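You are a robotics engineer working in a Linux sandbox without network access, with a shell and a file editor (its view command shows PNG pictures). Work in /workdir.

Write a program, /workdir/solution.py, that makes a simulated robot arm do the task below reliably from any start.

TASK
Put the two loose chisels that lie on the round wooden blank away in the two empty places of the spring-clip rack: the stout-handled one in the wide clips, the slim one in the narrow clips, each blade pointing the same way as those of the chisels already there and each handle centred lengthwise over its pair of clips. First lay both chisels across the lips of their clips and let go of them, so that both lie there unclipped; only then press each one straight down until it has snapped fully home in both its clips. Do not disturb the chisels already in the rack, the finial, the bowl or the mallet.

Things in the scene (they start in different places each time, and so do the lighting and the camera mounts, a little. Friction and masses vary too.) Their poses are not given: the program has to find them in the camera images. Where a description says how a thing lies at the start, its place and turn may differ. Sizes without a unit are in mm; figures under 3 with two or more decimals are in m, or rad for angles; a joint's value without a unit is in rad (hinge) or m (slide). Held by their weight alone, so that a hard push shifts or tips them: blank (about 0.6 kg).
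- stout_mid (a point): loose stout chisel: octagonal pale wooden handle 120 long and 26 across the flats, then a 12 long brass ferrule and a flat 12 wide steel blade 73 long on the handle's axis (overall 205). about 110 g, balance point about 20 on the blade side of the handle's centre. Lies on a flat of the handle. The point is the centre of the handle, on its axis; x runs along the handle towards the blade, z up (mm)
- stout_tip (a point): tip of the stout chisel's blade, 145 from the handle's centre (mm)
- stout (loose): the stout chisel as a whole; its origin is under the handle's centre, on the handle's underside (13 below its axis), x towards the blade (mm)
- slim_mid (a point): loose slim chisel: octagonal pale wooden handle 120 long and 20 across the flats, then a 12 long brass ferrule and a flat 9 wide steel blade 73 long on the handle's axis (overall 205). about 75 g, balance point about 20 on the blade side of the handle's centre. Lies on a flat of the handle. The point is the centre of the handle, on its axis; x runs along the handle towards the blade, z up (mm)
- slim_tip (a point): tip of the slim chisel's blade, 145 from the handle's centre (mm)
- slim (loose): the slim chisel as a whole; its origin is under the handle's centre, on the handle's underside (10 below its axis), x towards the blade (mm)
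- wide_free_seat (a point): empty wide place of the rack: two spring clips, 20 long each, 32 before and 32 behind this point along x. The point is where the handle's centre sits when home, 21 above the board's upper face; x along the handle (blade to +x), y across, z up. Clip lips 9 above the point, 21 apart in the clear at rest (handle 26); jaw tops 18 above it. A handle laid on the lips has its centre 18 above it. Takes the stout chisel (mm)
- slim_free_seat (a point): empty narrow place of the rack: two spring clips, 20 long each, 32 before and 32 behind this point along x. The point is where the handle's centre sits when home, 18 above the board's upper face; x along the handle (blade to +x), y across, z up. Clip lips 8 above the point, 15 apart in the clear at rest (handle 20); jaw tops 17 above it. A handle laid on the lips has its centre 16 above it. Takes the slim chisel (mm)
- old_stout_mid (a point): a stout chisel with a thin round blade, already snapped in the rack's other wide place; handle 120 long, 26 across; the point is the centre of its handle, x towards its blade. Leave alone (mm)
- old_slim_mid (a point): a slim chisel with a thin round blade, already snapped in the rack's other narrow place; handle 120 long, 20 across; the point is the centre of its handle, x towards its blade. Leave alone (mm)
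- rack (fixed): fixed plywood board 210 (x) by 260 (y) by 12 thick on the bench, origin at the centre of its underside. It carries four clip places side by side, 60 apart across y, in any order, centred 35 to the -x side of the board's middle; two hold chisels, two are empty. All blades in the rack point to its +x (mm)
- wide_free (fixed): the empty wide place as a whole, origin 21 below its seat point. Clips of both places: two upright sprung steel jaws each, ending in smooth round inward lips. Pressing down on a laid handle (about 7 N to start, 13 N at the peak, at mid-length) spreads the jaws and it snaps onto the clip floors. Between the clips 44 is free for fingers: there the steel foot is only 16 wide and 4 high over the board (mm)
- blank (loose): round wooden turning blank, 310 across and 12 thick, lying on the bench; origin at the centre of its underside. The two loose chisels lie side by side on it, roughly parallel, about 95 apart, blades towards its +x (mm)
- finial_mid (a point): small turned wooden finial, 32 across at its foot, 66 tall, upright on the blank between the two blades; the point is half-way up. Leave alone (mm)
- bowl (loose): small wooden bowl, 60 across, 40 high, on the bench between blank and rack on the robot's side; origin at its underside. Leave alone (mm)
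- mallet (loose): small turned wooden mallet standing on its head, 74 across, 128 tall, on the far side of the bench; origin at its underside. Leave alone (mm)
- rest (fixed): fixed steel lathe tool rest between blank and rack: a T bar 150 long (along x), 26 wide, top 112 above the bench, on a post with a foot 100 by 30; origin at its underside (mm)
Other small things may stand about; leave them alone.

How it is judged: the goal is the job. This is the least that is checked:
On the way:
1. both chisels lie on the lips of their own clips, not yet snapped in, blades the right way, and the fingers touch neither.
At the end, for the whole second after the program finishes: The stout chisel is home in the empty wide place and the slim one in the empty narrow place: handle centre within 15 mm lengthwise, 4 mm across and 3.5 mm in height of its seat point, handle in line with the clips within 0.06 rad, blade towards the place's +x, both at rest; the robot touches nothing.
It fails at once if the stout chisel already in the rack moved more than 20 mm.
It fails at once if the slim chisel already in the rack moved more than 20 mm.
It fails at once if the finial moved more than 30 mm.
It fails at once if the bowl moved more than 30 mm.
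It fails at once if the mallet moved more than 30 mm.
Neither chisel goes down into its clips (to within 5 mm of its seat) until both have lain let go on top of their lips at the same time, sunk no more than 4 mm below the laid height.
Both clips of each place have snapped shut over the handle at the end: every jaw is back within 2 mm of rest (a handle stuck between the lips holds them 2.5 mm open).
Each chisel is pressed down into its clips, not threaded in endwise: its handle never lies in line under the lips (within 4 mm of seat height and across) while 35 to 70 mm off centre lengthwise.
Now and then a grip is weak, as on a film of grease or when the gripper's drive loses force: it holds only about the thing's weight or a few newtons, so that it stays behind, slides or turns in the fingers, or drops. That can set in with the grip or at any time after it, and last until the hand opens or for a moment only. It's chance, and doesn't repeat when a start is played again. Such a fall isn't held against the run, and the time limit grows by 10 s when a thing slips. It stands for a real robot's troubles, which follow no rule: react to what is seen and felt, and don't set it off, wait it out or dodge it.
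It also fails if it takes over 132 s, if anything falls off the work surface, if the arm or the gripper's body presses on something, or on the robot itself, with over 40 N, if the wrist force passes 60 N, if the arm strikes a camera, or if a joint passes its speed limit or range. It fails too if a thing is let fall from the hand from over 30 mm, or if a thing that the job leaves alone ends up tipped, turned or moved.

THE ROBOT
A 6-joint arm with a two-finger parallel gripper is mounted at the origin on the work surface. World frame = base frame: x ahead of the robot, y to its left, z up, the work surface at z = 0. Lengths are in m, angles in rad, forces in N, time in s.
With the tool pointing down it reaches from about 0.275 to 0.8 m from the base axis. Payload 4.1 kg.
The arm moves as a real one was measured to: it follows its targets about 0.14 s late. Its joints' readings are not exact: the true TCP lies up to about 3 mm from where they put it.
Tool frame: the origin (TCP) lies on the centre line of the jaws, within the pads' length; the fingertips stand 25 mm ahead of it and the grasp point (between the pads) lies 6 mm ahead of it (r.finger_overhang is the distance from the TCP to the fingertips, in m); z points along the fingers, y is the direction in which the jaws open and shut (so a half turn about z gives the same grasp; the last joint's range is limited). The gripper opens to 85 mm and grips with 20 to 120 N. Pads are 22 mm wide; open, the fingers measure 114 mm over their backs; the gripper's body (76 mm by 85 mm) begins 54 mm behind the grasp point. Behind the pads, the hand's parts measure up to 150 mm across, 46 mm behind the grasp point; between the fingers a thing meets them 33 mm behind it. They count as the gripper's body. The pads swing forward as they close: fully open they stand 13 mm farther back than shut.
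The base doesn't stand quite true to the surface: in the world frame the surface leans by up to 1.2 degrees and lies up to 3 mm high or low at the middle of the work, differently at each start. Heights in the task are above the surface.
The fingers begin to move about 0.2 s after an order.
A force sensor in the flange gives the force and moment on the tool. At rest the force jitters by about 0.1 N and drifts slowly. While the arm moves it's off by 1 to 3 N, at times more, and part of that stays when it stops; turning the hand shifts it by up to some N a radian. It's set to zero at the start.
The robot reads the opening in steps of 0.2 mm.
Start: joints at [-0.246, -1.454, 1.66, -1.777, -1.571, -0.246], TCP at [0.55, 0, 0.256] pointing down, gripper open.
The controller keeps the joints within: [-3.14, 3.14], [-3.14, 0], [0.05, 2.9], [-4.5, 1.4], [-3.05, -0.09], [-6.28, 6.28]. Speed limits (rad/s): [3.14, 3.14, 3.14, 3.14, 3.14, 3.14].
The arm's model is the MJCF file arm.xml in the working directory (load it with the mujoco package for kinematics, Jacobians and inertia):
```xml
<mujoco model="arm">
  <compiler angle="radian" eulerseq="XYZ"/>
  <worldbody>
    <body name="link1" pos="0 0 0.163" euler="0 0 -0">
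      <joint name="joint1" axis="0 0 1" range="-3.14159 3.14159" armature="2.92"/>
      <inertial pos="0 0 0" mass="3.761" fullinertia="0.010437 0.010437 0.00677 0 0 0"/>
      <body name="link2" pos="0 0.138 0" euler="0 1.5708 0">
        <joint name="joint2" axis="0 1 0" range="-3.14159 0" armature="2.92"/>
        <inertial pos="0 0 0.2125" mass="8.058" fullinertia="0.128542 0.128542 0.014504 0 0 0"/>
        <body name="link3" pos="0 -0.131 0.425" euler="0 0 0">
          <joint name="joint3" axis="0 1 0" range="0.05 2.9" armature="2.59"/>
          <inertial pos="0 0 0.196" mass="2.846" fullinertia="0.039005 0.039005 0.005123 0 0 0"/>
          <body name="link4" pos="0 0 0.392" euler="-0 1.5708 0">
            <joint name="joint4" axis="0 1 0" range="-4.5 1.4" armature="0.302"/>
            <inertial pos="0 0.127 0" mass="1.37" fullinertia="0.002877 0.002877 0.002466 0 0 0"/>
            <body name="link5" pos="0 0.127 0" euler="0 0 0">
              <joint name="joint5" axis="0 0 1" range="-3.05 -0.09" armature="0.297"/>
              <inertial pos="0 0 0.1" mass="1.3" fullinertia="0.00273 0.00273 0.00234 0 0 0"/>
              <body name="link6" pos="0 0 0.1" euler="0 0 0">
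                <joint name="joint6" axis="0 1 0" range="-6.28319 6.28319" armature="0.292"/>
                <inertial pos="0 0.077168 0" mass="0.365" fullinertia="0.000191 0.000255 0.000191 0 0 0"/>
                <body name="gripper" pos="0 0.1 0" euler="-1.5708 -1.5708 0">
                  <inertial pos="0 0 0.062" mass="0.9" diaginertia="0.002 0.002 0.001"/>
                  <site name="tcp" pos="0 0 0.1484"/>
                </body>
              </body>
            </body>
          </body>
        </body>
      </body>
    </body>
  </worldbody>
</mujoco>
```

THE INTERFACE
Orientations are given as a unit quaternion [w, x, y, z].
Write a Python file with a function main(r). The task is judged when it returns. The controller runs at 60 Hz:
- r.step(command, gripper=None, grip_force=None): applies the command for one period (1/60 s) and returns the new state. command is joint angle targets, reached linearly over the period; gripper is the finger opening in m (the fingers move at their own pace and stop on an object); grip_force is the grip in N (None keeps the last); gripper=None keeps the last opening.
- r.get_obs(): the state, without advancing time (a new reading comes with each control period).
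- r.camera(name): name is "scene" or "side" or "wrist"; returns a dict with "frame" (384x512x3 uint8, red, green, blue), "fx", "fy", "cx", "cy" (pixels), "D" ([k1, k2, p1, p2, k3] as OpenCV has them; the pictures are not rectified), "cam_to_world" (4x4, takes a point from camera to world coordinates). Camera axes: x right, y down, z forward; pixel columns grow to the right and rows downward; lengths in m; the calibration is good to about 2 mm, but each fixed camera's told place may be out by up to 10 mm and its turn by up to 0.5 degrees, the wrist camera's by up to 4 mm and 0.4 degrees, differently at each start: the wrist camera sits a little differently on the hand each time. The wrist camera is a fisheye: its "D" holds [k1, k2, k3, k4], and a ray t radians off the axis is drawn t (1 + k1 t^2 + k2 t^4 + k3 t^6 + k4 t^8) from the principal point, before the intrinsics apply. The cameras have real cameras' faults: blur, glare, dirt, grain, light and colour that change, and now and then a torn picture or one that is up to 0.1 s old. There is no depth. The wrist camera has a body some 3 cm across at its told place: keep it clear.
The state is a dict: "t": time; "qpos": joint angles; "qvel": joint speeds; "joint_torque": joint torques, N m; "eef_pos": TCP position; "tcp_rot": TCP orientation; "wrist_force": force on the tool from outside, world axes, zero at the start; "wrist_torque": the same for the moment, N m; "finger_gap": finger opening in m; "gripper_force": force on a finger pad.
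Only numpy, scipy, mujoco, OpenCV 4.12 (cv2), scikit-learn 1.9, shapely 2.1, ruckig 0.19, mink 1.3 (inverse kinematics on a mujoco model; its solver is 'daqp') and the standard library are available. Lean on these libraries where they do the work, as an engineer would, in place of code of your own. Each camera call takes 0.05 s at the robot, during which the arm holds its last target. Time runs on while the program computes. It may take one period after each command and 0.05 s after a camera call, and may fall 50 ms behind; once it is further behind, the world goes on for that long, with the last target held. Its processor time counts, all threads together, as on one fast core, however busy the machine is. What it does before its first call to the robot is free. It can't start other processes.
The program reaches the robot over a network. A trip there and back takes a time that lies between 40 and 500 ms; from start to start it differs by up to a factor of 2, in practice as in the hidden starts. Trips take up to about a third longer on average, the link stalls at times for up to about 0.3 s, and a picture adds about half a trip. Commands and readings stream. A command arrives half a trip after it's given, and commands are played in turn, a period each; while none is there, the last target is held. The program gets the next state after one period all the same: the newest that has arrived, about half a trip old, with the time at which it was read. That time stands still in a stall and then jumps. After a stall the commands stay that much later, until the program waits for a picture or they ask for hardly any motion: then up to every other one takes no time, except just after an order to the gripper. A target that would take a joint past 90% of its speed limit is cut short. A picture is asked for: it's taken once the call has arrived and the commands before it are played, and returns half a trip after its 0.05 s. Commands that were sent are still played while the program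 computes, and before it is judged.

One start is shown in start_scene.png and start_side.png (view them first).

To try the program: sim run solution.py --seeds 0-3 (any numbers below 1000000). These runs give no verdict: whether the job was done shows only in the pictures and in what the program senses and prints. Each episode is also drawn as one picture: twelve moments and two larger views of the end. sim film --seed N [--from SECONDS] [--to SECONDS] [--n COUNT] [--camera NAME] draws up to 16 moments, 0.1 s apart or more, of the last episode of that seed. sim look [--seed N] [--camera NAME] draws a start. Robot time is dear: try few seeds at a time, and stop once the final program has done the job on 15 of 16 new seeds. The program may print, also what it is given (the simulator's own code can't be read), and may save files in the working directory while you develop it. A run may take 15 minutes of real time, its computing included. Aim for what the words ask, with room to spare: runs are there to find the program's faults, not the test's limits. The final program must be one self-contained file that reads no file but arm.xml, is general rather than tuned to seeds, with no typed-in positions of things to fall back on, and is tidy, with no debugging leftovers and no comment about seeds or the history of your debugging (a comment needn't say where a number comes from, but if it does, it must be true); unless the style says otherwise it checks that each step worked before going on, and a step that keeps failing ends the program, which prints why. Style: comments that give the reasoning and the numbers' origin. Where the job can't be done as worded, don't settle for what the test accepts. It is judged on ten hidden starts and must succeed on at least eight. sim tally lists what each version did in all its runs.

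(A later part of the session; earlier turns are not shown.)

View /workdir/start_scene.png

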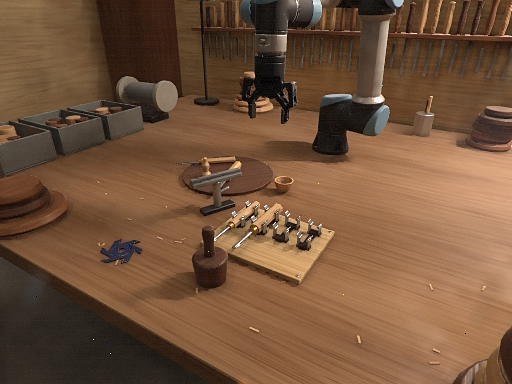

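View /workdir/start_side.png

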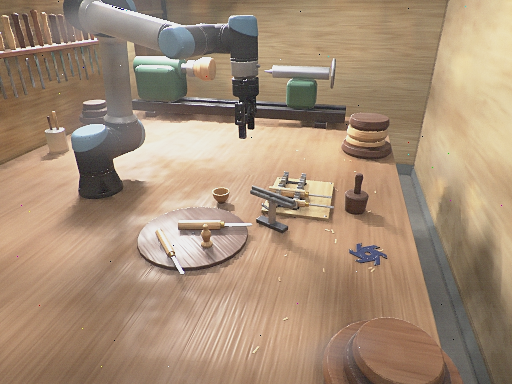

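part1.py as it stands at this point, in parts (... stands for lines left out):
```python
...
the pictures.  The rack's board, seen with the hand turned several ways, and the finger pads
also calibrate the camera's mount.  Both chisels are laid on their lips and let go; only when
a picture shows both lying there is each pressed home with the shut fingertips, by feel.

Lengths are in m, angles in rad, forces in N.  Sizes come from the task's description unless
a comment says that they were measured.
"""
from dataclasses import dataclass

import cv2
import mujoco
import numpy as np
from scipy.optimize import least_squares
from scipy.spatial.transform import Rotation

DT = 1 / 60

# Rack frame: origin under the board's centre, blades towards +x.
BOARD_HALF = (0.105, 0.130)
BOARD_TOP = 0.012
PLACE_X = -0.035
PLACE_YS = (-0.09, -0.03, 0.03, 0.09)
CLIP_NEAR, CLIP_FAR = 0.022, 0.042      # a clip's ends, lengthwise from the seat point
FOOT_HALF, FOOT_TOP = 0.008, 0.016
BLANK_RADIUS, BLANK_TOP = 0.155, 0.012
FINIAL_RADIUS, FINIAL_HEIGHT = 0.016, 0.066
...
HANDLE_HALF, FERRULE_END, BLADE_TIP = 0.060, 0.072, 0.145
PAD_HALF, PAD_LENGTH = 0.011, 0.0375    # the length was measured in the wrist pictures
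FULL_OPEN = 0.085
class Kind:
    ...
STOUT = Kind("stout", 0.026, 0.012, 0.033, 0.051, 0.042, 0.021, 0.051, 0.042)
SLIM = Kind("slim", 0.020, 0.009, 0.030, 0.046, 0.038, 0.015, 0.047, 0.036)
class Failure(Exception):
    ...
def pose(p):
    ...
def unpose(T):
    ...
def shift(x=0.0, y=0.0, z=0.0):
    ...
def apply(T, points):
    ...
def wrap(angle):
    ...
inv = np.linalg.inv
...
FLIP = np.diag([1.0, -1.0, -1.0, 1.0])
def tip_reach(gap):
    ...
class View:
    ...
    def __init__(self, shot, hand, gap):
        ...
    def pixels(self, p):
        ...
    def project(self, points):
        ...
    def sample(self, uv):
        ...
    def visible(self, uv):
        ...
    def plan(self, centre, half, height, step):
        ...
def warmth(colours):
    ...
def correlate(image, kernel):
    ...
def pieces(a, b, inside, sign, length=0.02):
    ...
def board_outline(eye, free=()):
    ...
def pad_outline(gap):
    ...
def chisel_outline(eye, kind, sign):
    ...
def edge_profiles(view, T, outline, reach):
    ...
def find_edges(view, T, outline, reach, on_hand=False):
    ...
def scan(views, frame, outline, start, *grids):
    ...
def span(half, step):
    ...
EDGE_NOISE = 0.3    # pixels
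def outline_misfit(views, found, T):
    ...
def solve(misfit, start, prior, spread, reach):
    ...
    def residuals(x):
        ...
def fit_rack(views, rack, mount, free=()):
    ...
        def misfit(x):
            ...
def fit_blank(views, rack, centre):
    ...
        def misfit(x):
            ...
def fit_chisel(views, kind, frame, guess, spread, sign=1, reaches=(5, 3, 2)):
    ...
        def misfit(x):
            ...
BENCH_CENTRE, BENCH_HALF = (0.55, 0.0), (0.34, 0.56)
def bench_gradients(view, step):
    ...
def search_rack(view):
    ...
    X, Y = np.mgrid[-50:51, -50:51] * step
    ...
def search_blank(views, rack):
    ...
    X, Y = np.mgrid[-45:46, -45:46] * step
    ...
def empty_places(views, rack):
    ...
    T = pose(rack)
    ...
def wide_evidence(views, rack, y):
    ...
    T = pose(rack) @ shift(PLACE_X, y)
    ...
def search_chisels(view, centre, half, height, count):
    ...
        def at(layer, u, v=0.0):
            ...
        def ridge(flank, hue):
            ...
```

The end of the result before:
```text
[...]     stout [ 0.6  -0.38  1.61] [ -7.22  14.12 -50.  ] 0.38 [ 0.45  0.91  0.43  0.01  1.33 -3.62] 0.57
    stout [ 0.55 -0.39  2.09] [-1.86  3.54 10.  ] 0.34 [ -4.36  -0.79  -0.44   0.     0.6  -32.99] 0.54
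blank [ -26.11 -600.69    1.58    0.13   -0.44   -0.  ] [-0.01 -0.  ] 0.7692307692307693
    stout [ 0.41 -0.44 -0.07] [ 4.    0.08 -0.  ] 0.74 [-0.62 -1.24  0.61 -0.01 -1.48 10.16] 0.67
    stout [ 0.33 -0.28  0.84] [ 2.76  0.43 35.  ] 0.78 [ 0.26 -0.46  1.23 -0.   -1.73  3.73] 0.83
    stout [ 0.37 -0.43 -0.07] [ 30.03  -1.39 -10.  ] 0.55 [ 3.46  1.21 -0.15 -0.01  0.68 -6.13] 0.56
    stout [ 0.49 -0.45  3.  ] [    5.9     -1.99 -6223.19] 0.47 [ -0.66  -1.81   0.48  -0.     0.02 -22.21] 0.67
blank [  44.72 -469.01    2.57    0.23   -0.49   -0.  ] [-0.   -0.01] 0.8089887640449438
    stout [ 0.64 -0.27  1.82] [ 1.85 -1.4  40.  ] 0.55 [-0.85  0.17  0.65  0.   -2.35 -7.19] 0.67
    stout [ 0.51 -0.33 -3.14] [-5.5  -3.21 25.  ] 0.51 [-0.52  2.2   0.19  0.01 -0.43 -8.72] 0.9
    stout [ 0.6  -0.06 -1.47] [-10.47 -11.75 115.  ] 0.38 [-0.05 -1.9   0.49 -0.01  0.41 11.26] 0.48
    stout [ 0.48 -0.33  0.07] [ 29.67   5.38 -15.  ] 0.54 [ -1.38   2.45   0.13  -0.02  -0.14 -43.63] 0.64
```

```bash
cd /workdir; cat >> part1.py <<'E'


def search_finial(views, blank, chisels):
    """Where the finial's foot stands: the upright line that looks paler and yellower than
    the blank in every view.  `chisels` are poses whose handles must not be taken for it."""
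    cells = np.stack(np.meshgrid(*[span(BLANK_RADIUS, 0.002)] * 2, [BLANK_TOP]), -1)[:, :, 0]
    inside = np.linalg.norm(cells[..., :2], axis=-1) < BLANK_RADIUS - FINIAL_RADIUS / 2
    layers = []
    for view in views:
        for height in (0.008, 0.025, 0.045):
            uv = view.project(apply(blank, cells + (0, 0, height)))
            colours, seen = view.sample(uv), view.visible(uv)
            level = np.log(colours[..., 1].clip(0) + 20) + 2 * warmth(colours)
            level = np.tanh((level - np.median(level[inside & seen])) / 0.5) * seen
            layers.append(cv2.GaussianBlur(level.astype(np.float32), (0, 0), 3))
    score = np.mean(layers, 0) + np.percentile(layers, 20, axis=0)
    for chisel in chisels:
        local = apply(inv(chisel) @ blank, cells)
        beyond = np.maximum(abs(local[..., 0] - 0.006) - 0.066, 0)
        inside &= np.hypot(beyond, local[..., 1]) > 0.01 + FINIAL_RADIUS
    score[~inside] = -np.inf
    return apply(blank, cells.reshape(-1, 3)[score.argmax()])
E
cat > part2.py <<'E'


# ---------------------------------------------------------------------------- the arm

class Arm:
    """Streams straight-line moves of the hand.  Readings are some 0.5 s behind the commands
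    (network and servo), so whatever may touch something is done slowly."""

    def __init__(self, robot):
        self.model = mujoco.MjModel.from_xml_path("arm.xml")
        self.data = mujoco.MjData(self.model)
        self.robot = robot
        self.state = robot.get_obs()
        self.joints = np.array(self.state["qpos"])
        self.target = unpose(self.tool_at(self.joints) @ FLIP)
        self.forces = deque([np.array(self.state["wrist_force"])], maxlen=6)

    def tool_at(self, joints):
        self.data.qpos[:] = joints
        mujoco.mj_kinematics(self.model, self.data)
        T = np.eye(4)
        T[:3, :3], T[:3, 3] = self.data.site_xmat[0].reshape(3, 3), self.data.site_xpos[0]
        return T

    def joints_for(self, target):
        """Newton's method from the last joint targets, which are never far away."""
        goal, joints, jacobian = pose(target) @ FLIP, self.joints, np.zeros((6, 6))
        for _ in range(10):
            T = self.tool_at(joints)
            E = goal[:3, :3] @ T[:3, :3].T
            error = np.r_[goal[:3, 3] - T[:3, 3], (E - E.T)[[2, 0, 1], [1, 2, 0]] / 2]
            if abs(error).max() < 1e-6:
                return joints
            mujoco.mj_comPos(self.model, self.data)
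            mujoco.mj_jacSite(self.model, self.data, jacobian[:3], jacobian[3:], 0)
            joints = joints + np.linalg.solve(jacobian, error)
        raise Failure(f"the arm cannot reach {np.round(target[:3], 3)}")

    @property
    def hand(self):
        return pose(self.target)

    @property
    def gap(self):
        return self.state["finger_gap"]

    @property
    def force(self):
        """Force on the tool, averaged over 0.1 s."""
        return np.mean(self.forces, 0)

    @property
    def lag(self):
        """How far the newest reading is from the commanded position."""
        return np.linalg.norm(self.state["eef_pos"] - self.target[:3])

    def step(self, target=None, **gripper):
        last = self.joints
        if target is not None:
            self.joints, self.target = self.joints_for(target), np.array(target)
        # A step that would take a joint past 2.5 rad/s is spread over more periods.
        periods = int(abs(self.joints - last).max() / (2.5 * DT)) + 1
        for joints in np.linspace(last, self.joints, periods + 1)[1:]:
            self.state = self.robot.step(joints, **gripper)
            self.forces.append(np.array(self.state["wrist_force"]))

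    def wait(self, seconds):
        for _ in range(round(seconds / DT)):
            self.step()

    def wait_until(self, done, timeout):
        for _ in range(round(timeout / DT)):
            if done():
                return True
            self.step()
        return False

    def settle(self):
        """Wait until the readings have caught up with the commands."""
        self.wait_until(lambda: self.lag < 0.0002 and abs(self.state["qvel"]).max() < 0.01, 1.2)
        self.wait(0.1)

    def move(self, hand, speed=0.45, stop=None):
        """Go straight to a hand pose.  Gives up and returns False as soon as stop() holds."""
        goal = unpose(hand)
        # Keeping the yaw within half a turn of straight ahead keeps the last joint in range.
        if abs(goal[5] - self.target[5]) > np.pi and abs(goal[5]) > 2.6:
            goal[5] -= 2 * np.pi * np.sign(goal[5])
        request = ruckig.InputParameter(6)
        request.current_position, request.target_position = list(self.target), list(goal)
        request.max_velocity = [speed] * 3 + [1.0, 1.0, 2.0]
        request.max_acceleration = [1.5] * 3 + [3.0, 3.0, 5.0]
        request.max_jerk = [10.0] * 3 + [20.0, 20.0, 30.0]
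        request.synchronization = ruckig.Synchronization.Phase
        path = ruckig.Trajectory(6)
        ruckig.Ruckig(6).calculate(request, path)
        for t in np.arange(DT, path.duration + DT, DT):
            self.step(path.at_time(min(t, path.duration))[0])
            if stop and stop():
                return False
        return True

    def rise(self, height):
        """Straight up, if the TCP is below `height`."""
        if self.target[2] < height - 0.001:
            self.move(shift(z=height - self.target[2]) @ self.hand)

    def feel_down(self, height, speed, limit, zero):
        """Lower the TCP to `height`, stopping if the upward force exceeds `zero` by `limit`.
        Returns the height read at that moment, or None if it met nothing."""
        def pushed():
            return self.force[2] - zero[2] > limit

        while self.target[2] > height and not pushed():
            # Never run more than 0.8 s of travel ahead of the readings, as in a network stall.
            floor = max(height, self.state["eef_pos"][2] - 0.8 * speed - 0.001)
            z = min(self.target[2], max(floor, self.target[2] - speed * DT))
            self.step(np.r_[self.target[:2], z, self.target[3:]])
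        self.wait_until(lambda: pushed() or self.lag < 0.0001, 0.9)
        return self.state["eef_pos"][2] if pushed() else None

    def order_fingers(self, gap, force=None):
        self.step(gripper=gap, grip_force=force)

    def open_to(self, gap):
        self.order_fingers(gap)
        if not self.wait_until(lambda: abs(self.gap - gap) < 0.002, 3):
            raise Failure(f"the fingers do not go to {1000 * gap:.0f} mm")

    def grip(self, force):
        """Shut the fingers on whatever is between them; returns their final opening."""
        start, gaps = self.gap, deque(maxlen=12)

        def stopped():
            gaps.append((self.state["t"], self.gap))
            return (self.gap < start - 0.002 and gaps[-1][0] - gaps[0][0] > 0.15
                    and gaps[0][1] - self.gap < 0.0003)

        self.order_fingers(0.0, force)
        self.wait_until(stopped, 3)
        return self.gap

    def look(self):
        # The servo trails by 0.14 s and a picture may be 0.1 s old.
        self.wait(0.3)
        shot = self.robot.camera("wrist")
        self.step()
        return View(shot, self.hand, self.gap)


# ---------------------------------------------------------------------------- the job

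CAMERA_AHEAD, CAMERA_ASIDE = 0.072, -0.012     # the wrist camera, in the hand's frame
TRAVEL = 0.172      # TCP height at which a held chisel clears the mallet (128 tall)
GRIP_FORCE = 70
GRASP_X = 0.008     # towards the balance point, as far as lets the pads pass between the clips
TIP_CLEARANCE = 0.004
MARGIN = 0.016      # how much wider than a handle the fingers open round it


class Job:
    def __init__(self, robot):
        self.arm = Arm(robot)
        self.mount = np.zeros(6)
        self.rack = self.blank = self.finial = None
        self.place = {}

    def say(self, text):
        print(f"{self.arm.state['t']:6.1f} s  {text}")

    def look(self):
        view = self.arm.look()
        view.camera = view.told @ pose(self.mount)
        return view

    def look_from(self, point, yaw, height):
        """A picture with the camera above `point` and the TCP `height` above the bench."""
        hand = pose([*point[:2], 0, 0, 0, yaw]) @ shift(-CAMERA_AHEAD, -CAMERA_ASIDE)
        reach = np.linalg.norm(hand[:2, 3])
        hand[:2, 3] *= np.clip(reach, 0.32, 0.78) / reach
        hand[2, 3] = self.bench(hand[:2, 3]) + height
        self.arm.move(hand)
        return self.look()

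    def bench(self, xy):
        """Height of the bench, which leans as the rack does."""
        T = pose(self.rack)
        return T[2, 3] - (np.asarray(xy[:2]) - T[:2, 3]) @ T[:2, 2] / T[2, 2]

    def seat(self, kind, height):
        return pose(self.rack) @ shift(PLACE_X, self.place[kind], height)

    def survey_rack(self):
        first = self.look()
        self.rack = search_rack(first)
        yaw = self.rack[5]
        middle = apply(pose(self.rack), (-0.01, 0, 0))
        views = [first, self.look_from(middle, yaw, 0.16)]
        rough, _ = scan(views, np.eye(4), board_outline(np.zeros(3)), self.rack,
                        {0: span(0.03, 0.003), 5: span(0.08, 0.02)},
                        {1: span(0.04, 0.003), 5: span(0.04, 0.02)},
                        {0: span(0.012, 0.003), 1: span(0.012, 0.003), 5: span(0.02, 0.01)})
        self.rack, self.mount, share = fit_rack(views, rough, self.mount)
        self.say(f"rack {self.rack} {share}")
        if share < 0.5:
            raise Failure("cannot find the rack")
        free = sorted(empty_places(views[1:], self.rack))
        for y, turn in zip(free, (-1, 1)):
            point = apply(pose(self.rack), (PLACE_X, y, 0))
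            views.append(self.look_from(point, self.rack[5] + turn * 0.9, 0.09))
        self.rack, self.mount, share = fit_rack(views, self.rack, self.mount, free)
        evidence = [wide_evidence(views[1:], self.rack, y) for y in free]
        self.place = {STOUT: free[np.argmax(evidence)], SLIM: free[np.argmin(evidence)]}
        self.say(f"rack {self.rack*1000} {self.mount*1000} {share} {free} {evidence}")
        return views

    def fit_lying(self, views, rough):
        best = []
        for kind in (STOUT, SLIM):
            guess = unpose(inv(self.blank) @ pose(rough))
            guess[2:5] = BLANK_TOP + kind.width / 2, 0, 0
            eye = apply(inv(self.blank @ pose(guess)), views[-1].camera[:3, 3])
            guess, contrast = scan(views, self.blank, chisel_outline(eye, kind, 1), guess,
                                   {1: span(0.01, 0.002), 5: span(0.15, 0.025)},
                                   {0: span(0.03, 0.002)},
                                   {1: span(0.004, 0.001), 5: span(0.04, 0.01)})
            p, share = fit_chisel(views, kind, self.blank, guess,
                                  (0.02, 0.02, 0.001, 0.001, 0.005, 0.1), reaches=(3, 2))
            best.append((share + contrast, kind, self.blank @ pose(p)))
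        return max(best, key=lambda b: b[0])

    def survey_blank(self, rack_views):
        centre = search_blank(rack_views[:2], self.rack)
        self.arm.rise(TRAVEL)
        view = self.look_from(centre, 0, TRAVEL)
        centre = search_blank([*rack_views[:2], view], self.rack)
        self.blank, share = fit_blank([view], self.rack, centre)
        self.say(f"blank {unpose(inv(pose(self.rack))@self.blank)*1000} {share}")
        found = [self.fit_lying([view], rough)
                 for rough in search_chisels(view, centre, 0.26, self.blank[2, 3] + 0.024, 4)]
        self.say(str([(round(s, 2), k.name) for s, k, _ in found]))
        return view, sorted(found, key=lambda f: -f[0])[:2]

    def pick(self, kind, chisel):
        arm = self.arm
        hand = chisel @ shift(GRASP_X, 0, TIP_CLEARANCE - kind.width / 2 + tip_reach(kind.width))
        arm.order_fingers(STOUT.width + MARGIN)
        arm.move(shift(z=arm.target[2] - hand[2, 3]) @ hand)
        arm.open_to(STOUT.width + MARGIN)
        arm.move(shift(z=0.03) @ hand)
        arm.move(hand, 0.06)
        self.at_grasp(kind, hand)
        gap = arm.grip(GRIP_FORCE)
        self.say(f"gap {gap}")
        kind = min((STOUT, SLIM), key=lambda k: abs(k.width - gap))
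        held = np.array([-GRASP_X, 0, kind.width / 2 - TIP_CLEARANCE - tip_reach(kind.width), 0, 0, 0])
        arm.rise(TRAVEL)
        return kind, held

    def at_grasp(self, kind, hand):
        pass

    def in_hand(self, kind, held):
        view = self.look()
        p, share = fit_chisel([view], kind, view.hand, held, (0.005, 0.001, 0.002, 0.001, 0.05, 0.015))
        self.say(f"in hand {(p-held)*1000} {share:.2f} gap {view.gap} F {self.arm.state['gripper_force']:.1f}")
        return p, share

    def lay(self, kind, held):
        arm = self.arm
        hand = self.seat(kind, kind.laid) @ inv(pose(held))
        arm.move(shift(z=TRAVEL - hand[2, 3]) @ hand)
        p, share = self.in_hand(kind, held)
        if share < .6 or abs(p[4]) > .05: raise Failure('slip')
        hand = self.seat(kind, kind.laid) @ inv(pose(p))
        arm.move(shift(z=0.03) @ hand)
        arm.move(shift(z=0.004) @ hand, 0.06)
        arm.settle()
        zero = arm.force
        z = arm.feel_down(hand[2, 3] - 0.003, 0.002, 2.5, zero)
        self.say(f"lay {z and (z-hand[2,3])*1000} {arm.force-zero}")
        if z: arm.move(shift(z=z - arm.target[2]) @ arm.hand)
        arm.open_to(kind.width + MARGIN)
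        arm.move(shift(z=0.05) @ arm.hand)
        arm.order_fingers(FULL_OPEN)
        self.inspect(kind, kind.laid)
        arm.rise(TRAVEL)

    def inspect(self, kind, height):
        view = self.look_from(apply(self.seat(kind, 0), (0.03, 0, 0)), self.rack[5], 0.115)
        p, share = fit_chisel([view], kind, self.seat(kind, height), np.zeros(6),
                              (0.005, 0.003, 0.005, 0.001, 0.03, 0.03), sign=0)
        self.say(f"seen {kind.name} {p*1000} {share:.2f}")

    def press(self, kind):
        arm = self.arm
        arm.order_fingers(0.0, 60)
        top = kind.width / 2 + tip_reach(0)
        laid, home = self.seat(kind, kind.laid + top), self.seat(kind, kind.seat + top)
        arm.move(shift(z=0.03) @ laid)
        arm.open_to(0)
        arm.move(shift(z=0.004) @ laid, 0.06)
        arm.settle()
        zero = arm.force
        self.say(f"press from {laid[2,3]} to {home[2,3]}")
        z = arm.feel_down(home[2, 3] + 0.004, 0.005, 25, zero)
        z = z or arm.feel_down(home[2, 3] - 0.005, 0.001, 20, zero)
        self.say(f"pressed {z and (z-home[2,3])*1000}")
        arm.move(shift(z=0.03) @ laid)

    def run(self):
        view, found = self.survey_blank(self.survey_rack())
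        for i, (_, kind, chisel) in enumerate(found):
            second = self.look_from(apply(chisel, (0.04, 0, 0)), unpose(chisel)[5], TRAVEL - 0.015)
            score, kind, new = self.fit_lying([view, second], unpose(chisel))
            self.say(f"{kind.name} {score:.2f} moved {unpose(inv(chisel)@new)*1000}")
            if i == 0:
                self.finial = search_finial([view, second], self.blank, [f[2] for f in found])
            self.say(f"finial at {apply(inv(new), self.finial)*1000}")
            kind, held = self.pick(kind, new)
            p, share = self.in_hand(kind, held)
            if share < .6 or abs(p[4]) > .05: raise Failure('slip')
            self.lay(kind, held)
        for kind in (STOUT, SLIM):
            self.press(kind)
        self.arm.rise(0.12)
        self.arm.order_fingers(FULL_OPEN)
        for kind in (STOUT, SLIM):
            self.inspect(kind, kind.seat)


def main(r):
    try:
        Job(r).run()
    except Failure as failure:
        print(f"Stopped: {failure}")
E
sed -i 's/^from dataclasses import dataclass/from collections import deque\nfrom dataclasses import dataclass/; s/^import numpy as np/import numpy as np\nimport ruckig/' part1.py
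cat > harness.py <<'E'
# development only: records everything the program sees
import sys,pickle,time,traceback; sys.path.insert(0,'/workdir')
import numpy as np
np.set_printoptions(precision=2,suppress=True,linewidth=170)
import solution as S
class Rec:
    def __init__(s,r): s.r=r; s.log=[]; s.shots=[]; s.job=None
    def get_obs(s): return s.r.get_obs()
    def step(s,q,**k):
        o=s.r.step(q,**k); s.log.append(np.r_[o['t'],s.job.arm.target[:3],o['eef_pos'],o['wrist_force'],o['wrist_torque'],o['finger_gap'],o['gripper_force']]); return o
    def camera(s,n):
        c=s.r.camera(n); o=s.r.get_obs(); s.shots.append((c,s.job.arm.hand,o['finger_gap'],o['t'])); return c
def run(r,cls=None):
    rec=Rec(r); rec.job=job=(cls or S.Job)(rec)
    try: job.run()
    except S.Failure as e: print('Stopped:',e)
    except Exception: print(traceback.format_exc())
    name='data/r_%d.pkl'%(int(time.time()*1000)%10**8); print(name)
    pickle.dump(dict(log=np.array(rec.log),shots=rec.shots,rack=job.rack,mount=job.mount,blank=job.blank,finial=job.finial,place={k.name:v for k,v in job.place.items()}),open(name,'wb'))
def main(r): run(r)
E
cat > dev_touch.py <<'E'
import sys; sys.path.insert(0,'/workdir')
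from harness import *
class J(S.Job):
    def at_grasp(s,kind,hand):
        a=s.arm; a.settle(); zero=a.force
        z=a.feel_down(hand[2,3]-.011,.0015,2.,zero)
        s.say(f'touch: tips-vs-vision blank {z and (z-hand[2,3]+S.TIP_CLEARANCE+S.tip_reach(kind.width)-S.tip_reach(a.gap))*1000}')
        a.move(hand)
def main(r): run(r,J)
E
cat part1.py part2.py > solution.py; sim run dev_touch.py --seeds 1-2
```

```text
seed 1: ran (81.83 s, 0.9 s of it while the program computed)
  peaks (forces smoothed over 0.04 s; joint_speed as a share of its limit): {'wrist_N': 26.5, 'joint_speed': 0.66}
  printed:
       2.9 s  rack [ 0.57 -0.29 -0.    0.01  0.03  0.18] 0.9493670886075949
       7.3 s  rack [ 573.43 -291.03   -2.62    1.36   18.8   179.96] [ 3.07 -1.96 -0.62  3.21 -3.29 12.31] 0.9653179190751445 [0.03, 0.09] [np.float64(0.15514601719987103), np.float64(-0.4944184290855864)]
      10.6 s  blank [-11.88 536.38  -0.16  -0.04  -0.11   0.  ] 0.7272727272727273
      10.6 s  [(np.float64(1.7), 'slim'), (np.float64(1.75), 'stout'), (np.float64(1.06), 'stout'), (np.float64(1.1), 'slim')]
      12.9 s  stout 1.77 moved [-0.08  0.14  0.54 -0.01 -0.46 -1.45]
      12.9 s  finial at [ -0.65  82.17 -14.35]
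      19.7 s  touch: tips-vs-vision blank 0.5105516810523896
      20.9 s  gap 0.02418
      22.6 s  in hand [  1.18  -0.02   0.45   0.   -27.73 -11.96] 0.92 gap 0.02535 F 26.0
      24.9 s  in hand [  1.42   0.25   0.91  -0.   -20.51 -13.72] 0.83 gap 0.02535 F 26.0
      28.2 s  lay 2.19544371923458 [-0.29  1.95  2.51]
      31.1 s  seen stout [ -1.52   0.19   3.75  -0.01 -28.35  -0.47] 0.88
      34.7 s  slim 1.69 moved [-0.66  1.28  0.98 -0.    0.46 -6.03]
      34.7 s  finial at [-58.76  73.67 -11.28]
      41.6 s  touch: tips-vs-vision blank 0.5872125094146148
      42.8 s  gap 0.01794
      44.5 s  in hand [ 0.95 -0.27 -0.51  0.01  1.33 -0.38] 0.92 gap 0.01794 F 68.5
      47.5 s  in hand [  1.34   0.71   0.76  -0.   -16.09 -10.14] 0.75 gap 0.01794 F 68.5
      50.8 s  lay 2.357116933689625 [-0.58  1.18  2.55]
      53.6 s  seen slim [ -0.82  -0.03   2.59   0.   -18.91   1.04] 0.88
      56.6 s  press from 0.08707568669333243 to 0.06907888308899161
      65.5 s  pressed 1.0651243642969126
      68.0 s  press from 0.07915896587073983 to 0.06316180711132575
      76.3 s  pressed 1.1088945320701649
      78.7 s  seen stout [ -4.08   0.05   4.72  -0.   -23.94  -1.81] 0.92
      80.2 s  seen slim [ -2.48   0.12   3.45   0.   -12.25  -2.89] 0.75
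    data/r_22596326.pkl
seed 2: ran (79.43 s, 0.95 s of it while the program computed)
  peaks (forces smoothed over 0.04 s; joint_speed as a share of its limit): {'wrist_N': 25.21, 'joint_speed': 0.71}
  printed:
       2.9 s  rack [ 0.53  0.32  0.    0.    0.   -0.15] 0.9107142857142857
       7.1 s  rack [ 531.13  319.05    0.48   14.41    1.39 -150.91] [-1.55 -3.49 -1.7   1.03 -0.23 -4.09] 0.917910447761194 [-0.09, 0.03] [np.float64(-0.7149312939318541), np.float64(0.22501752189464197)]
      10.2 s  blank [  71.63 -529.38    2.48   -0.74    0.02    0.  ] 0.6363636363636364
      10.2 s  [(np.float64(1.74), 'slim'), (np.float64(1.72), 'stout'), (np.float64(0.77), 'slim'), (np.float64(0.64), 'stout')]
      12.6 s  slim 1.69 moved [-0.02 -0.45 -0.22  0.    0.07  2.65]
      12.6 s  finial at [87.02 84.84 -9.98]
      20.1 s  touch: tips-vs-vision blank -0.38976645850910197
      21.2 s  gap 0.017745
      22.8 s  in hand [-0.7   0.08  0.19 -0.    4.63  0.96] 1.00 gap 0.017745 F 68.5
      25.2 s  in hand [-0.01 -0.19 -0.06 -0.    8.18 -4.26] 0.67 gap 0.017745 F 68.5
      28.2 s  lay 2.5734628029658313 [-0.12 -1.79  2.63]
      30.9 s  seen slim [ 0.27  0.02  0.33 -0.   -1.53 -0.38] 0.83
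      33.7 s  stout 1.73 moved [ 0.03 -0.24  0.66  0.   -1.5   0.76]
      33.7 s  finial at [-90.3  -70.8  -13.85]
      41.7 s  touch: tips-vs-vision blank -1.389954916662408
      42.8 s  gap 0.02418
      44.4 s  in hand [ 0.66  0.24 -0.27 -0.01  1.32 -1.54] 0.92 gap 0.02418 F 70.1
      46.8 s  in hand [ 0.01  0.09  0.09 -0.    0.03 -8.92] 0.83 gap 0.02418 F 70.1
      49.6 s  lay 3.3049156132870654 [ 0.11 -1.4   2.55]
      52.3 s  seen stout [  0.1   -0.11   2.26  -0.01 -29.79   4.62] 0.75
      55.1 s  press from 0.08997091125393357 to 0.07197279861929727
      63.7 s  pressed 1.4025748384989545
      66.2 s  press from 0.08024210717596308 to 0.06424378483406414
      73.8 s  pressed 1.5456086035114946
      76.3 s  seen stout [ -0.04  -0.04   4.23  -0.   -28.71  -8.99] 0.83
      77.8 s  seen slim [ -0.34   3.9    1.19  -0.     0.4  -45.58] 0.75
    data/r_22588772.pkl
seed 1 drawn, picture: /workdir/pics/film_8_1.png
seed 2 drawn, picture: /workdir/pics/film_8_2.png
2 run
```

```bash
cd /workdir; python -c "import matplotlib" ; cat > plot.py <<'E'
import pickle,sys,cv2,numpy as np
def plot(L,t0,t1):
    L=L[(L[:,0]>t0)&(L[:,0]<t1)]; W,H=900,330; im=np.full((H,W,3),255,'u1')
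    x=((L[:,0]-t0)/(t1-t0)*W)
    z0=L[:,6].min()
    for k in range(0,35,5): cv2.line(im,(0,H-40-k*8),(W,H-40-k*8),(220,220,220))
    for k in range(int(t0)+1,int(t1)+1): cv2.putText(im,str(k),(int((k-t0)/(t1-t0)*W),H-5),0,.4,(0,0,0))
    for y,c in (((L[:,3]-z0)*1000,(0,160,0)),((L[:,6]-z0)*1000,(0,0,0)),(L[:,9]-L[0,9],(0,0,255)),(L[:,8]-L[0,8],(255,0,0)),(L[:,7]-L[0,7],(255,200,0)),(L[:,13]*500,(200,0,200)),(L[:,14]/3,(0,160,255))):
        cv2.polylines(im,[np.c_[x,(H-40-y*8).clip(-99,999)].astype(int)],False,c)
    return im
if __name__=='__main__':
    ims=[]
    for a in sys.argv[1:]:
        f,t0,t1=a.split(':'); ims.append(plot(pickle.load(open(f'data/r_{f}.pkl','rb'))['log'],float(t0),float(t1)))
    if len(ims)%2: ims.append(ims[0]*0)
    cv2.imwrite('m.png',np.vstack([np.hstack(ims[i:i+2]) for i in range(0,len(ims),2)]))
E
python plot.py 22596326:15:25 22588772:37:45 22596326:26:30 22588772:47.5:52 22596326:56:67 22596326:67.5:78 22588772:54.5:65 22588772:66:75
```

View /workdir/m.png

View /workdir/pics/film_8_1.png

```text
Traceback (most recent call last):
  File "<string>", line 1, in <module>
    import matplotlib
ModuleNotFoundError: No module named 'matplotlib'
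```

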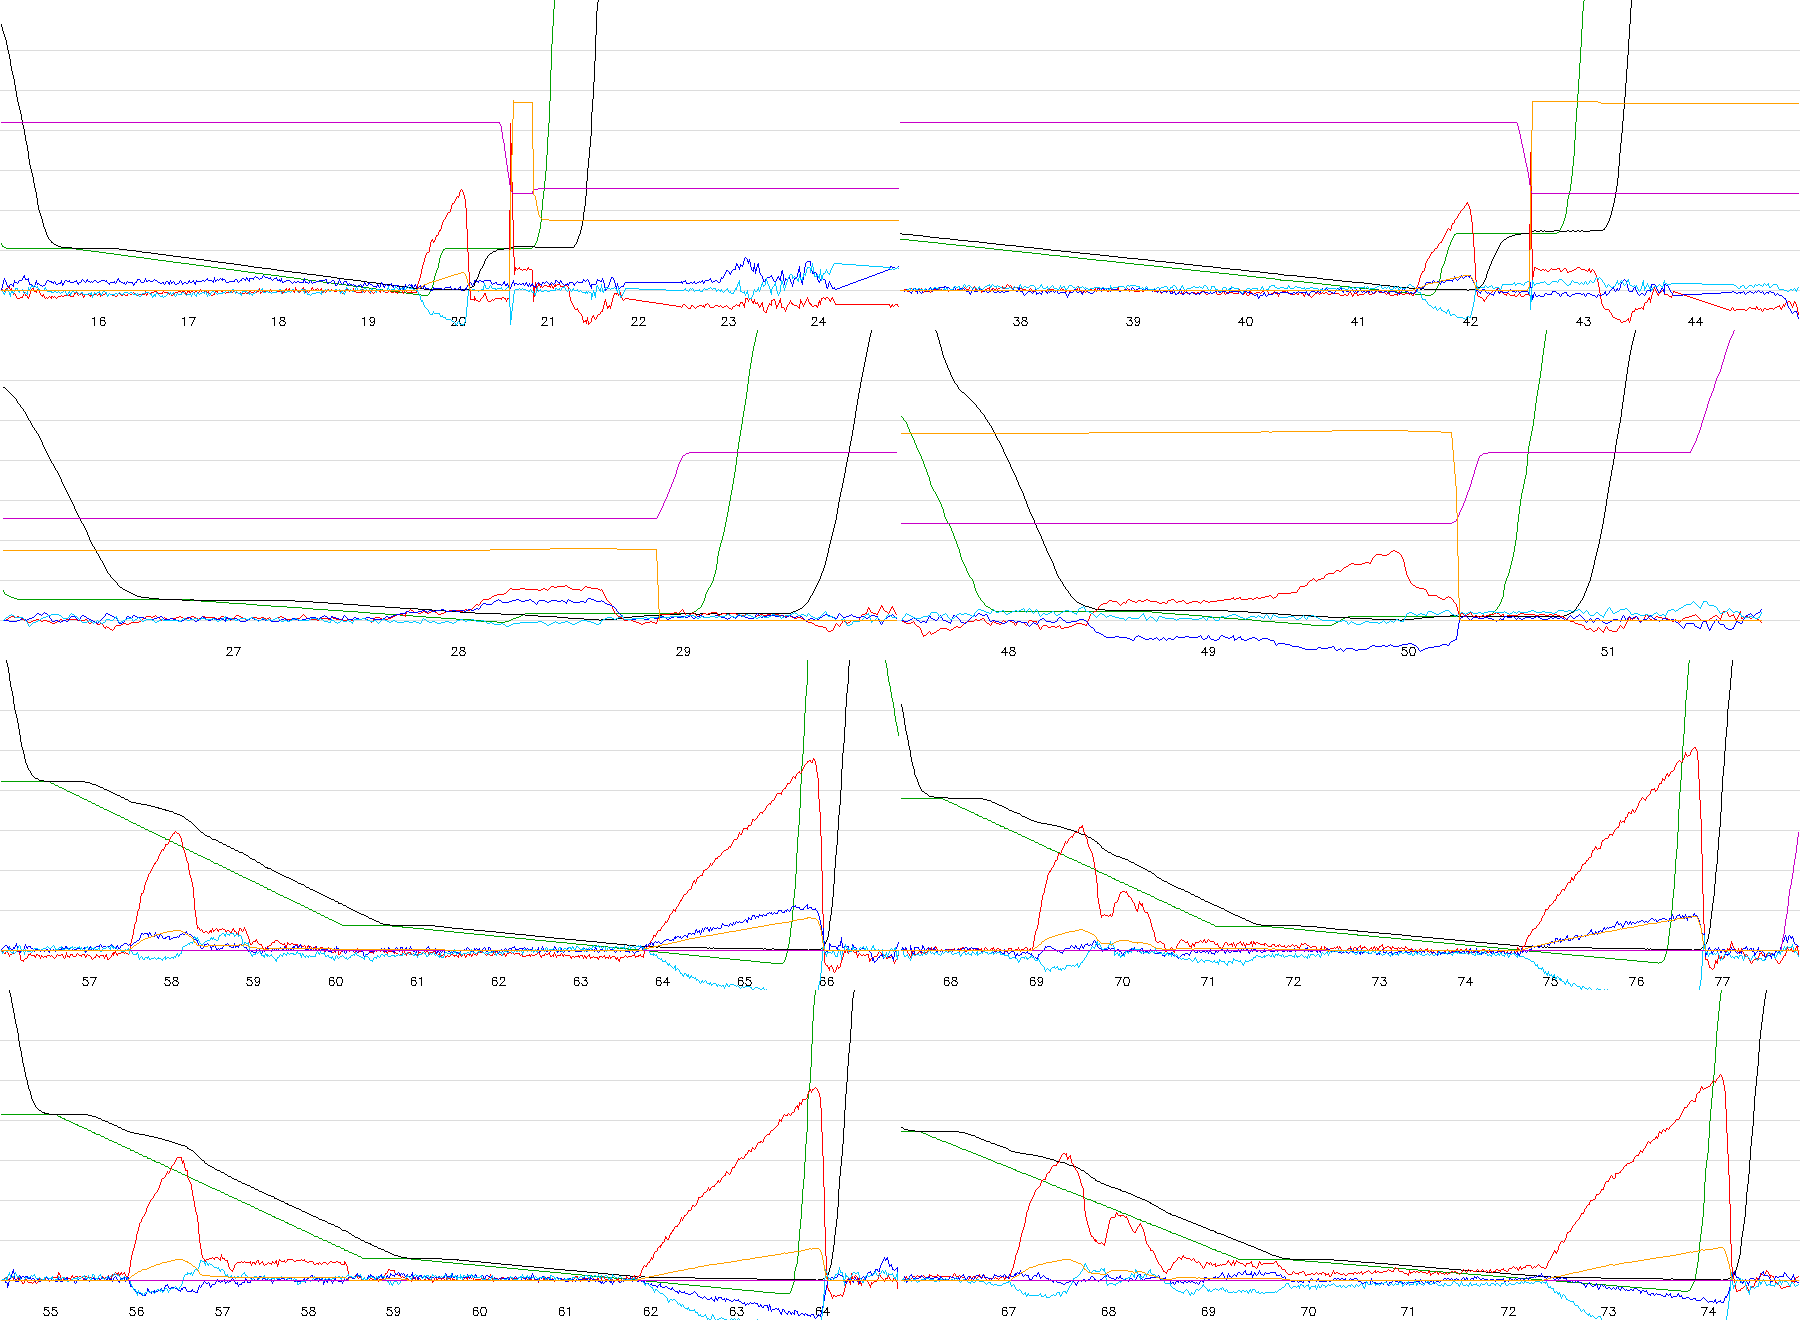

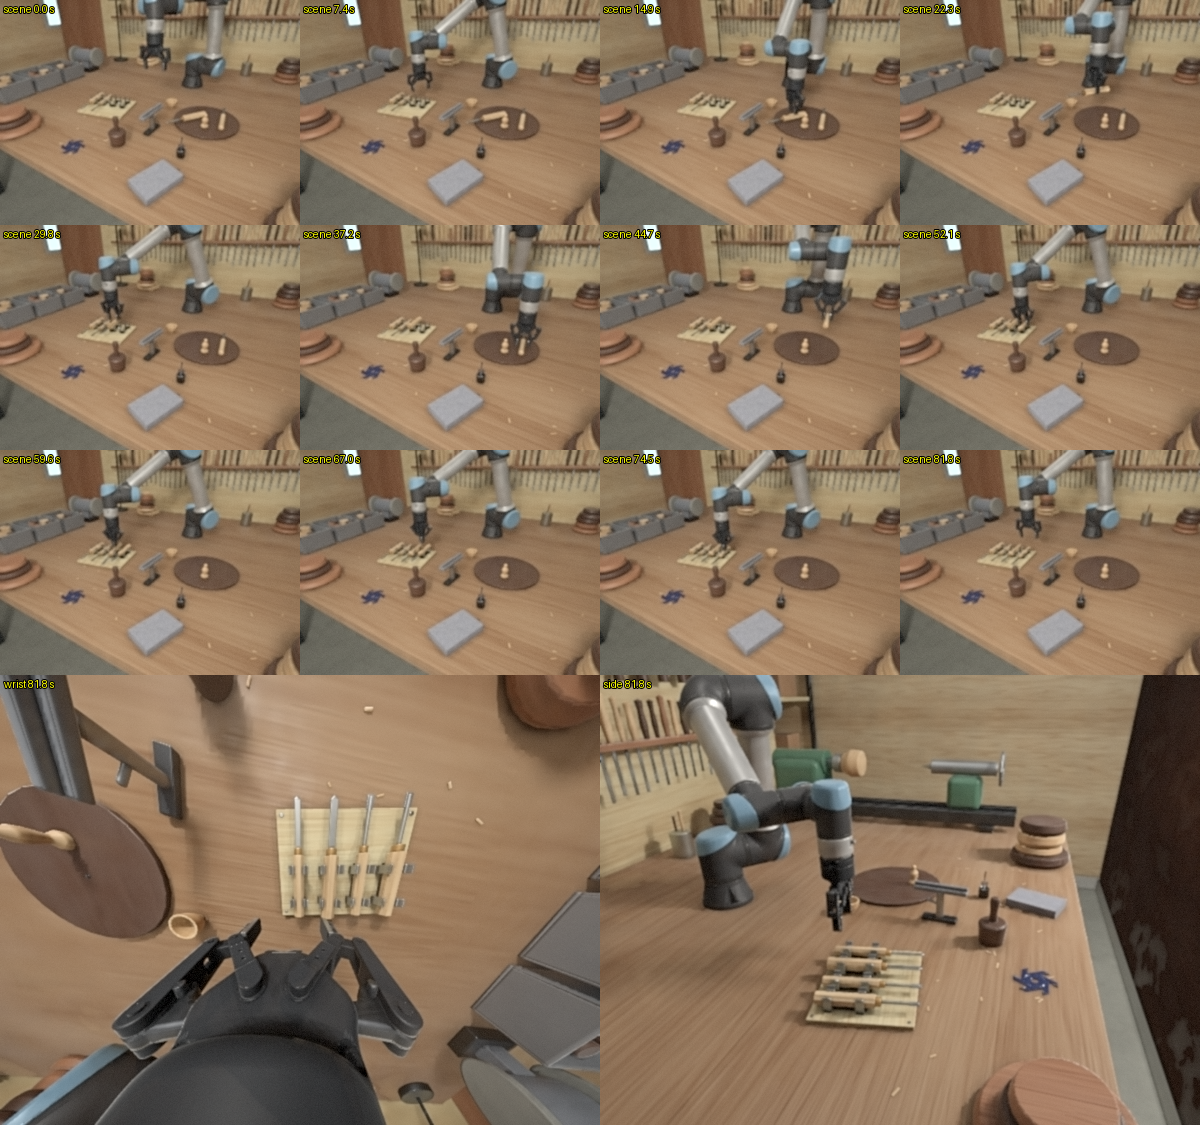

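```bash
cd /workdir; cat > ov.py <<'E'
import pickle,numpy as np,cv2
from solution import *
np.set_printoptions(precision=2,suppress=True,linewidth=170)
def load(f):
    d=pickle.load(open(f if '/' in f else f'data/r_{f}.pkl','rb')); V=[View(c,h,g) for c,h,g,t in d['shots']]
    for v,s in zip(V,d['shots']): v.camera=v.told@pose(d['mount']); v.t=s[3]; v.raw=s[0]['frame']
    return d,V
def crop(v,box,K): return cv2.resize(v.raw[box[1]:box[3],box[0]:box[2],::-1],None,fx=K,fy=K,interpolation=cv2.INTER_CUBIC)
def draw(im,v,T,k,K,box,col=(0,0,255)):
    out=chisel_outline(apply(inv(T),v.camera[:3,3]),k,0)
    for a,b in (v.project(apply(T,out[:,:2]))-box[:2]+.5)*K: cv2.line(im,tuple(a.round().astype(int)),tuple(b.round().astype(int)),col,1)
E
cat > t5.py <<'E'
from ov import *
ims=[]; box=np.array([225,85,270,225]); K=7
for f,ks in (('22596326',(STOUT,SLIM)),('22588772',(SLIM,STOUT))):
    d,V=load(f)
    for i,k in ((6,ks[0]),(8,ks[0]),(10,ks[1])):
        v=V[i]
        T=v.hand@shift(-GRASP_X,0,k.width/2-TIP_CLEARANCE-tip_reach(k.width)) if i!=8 else pose(d['rack'])@shift(PLACE_X,d['place'][k.name],k.laid+.0012)
        b=box+([10,0,10,0] if i==8 else 0)
        im=crop(v,b,K); draw(im,v,T,k,K,b); ims.append(im)
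cv2.imwrite('m.png',np.hstack(ims))
E
python t5.py
```

View /workdir/m.png

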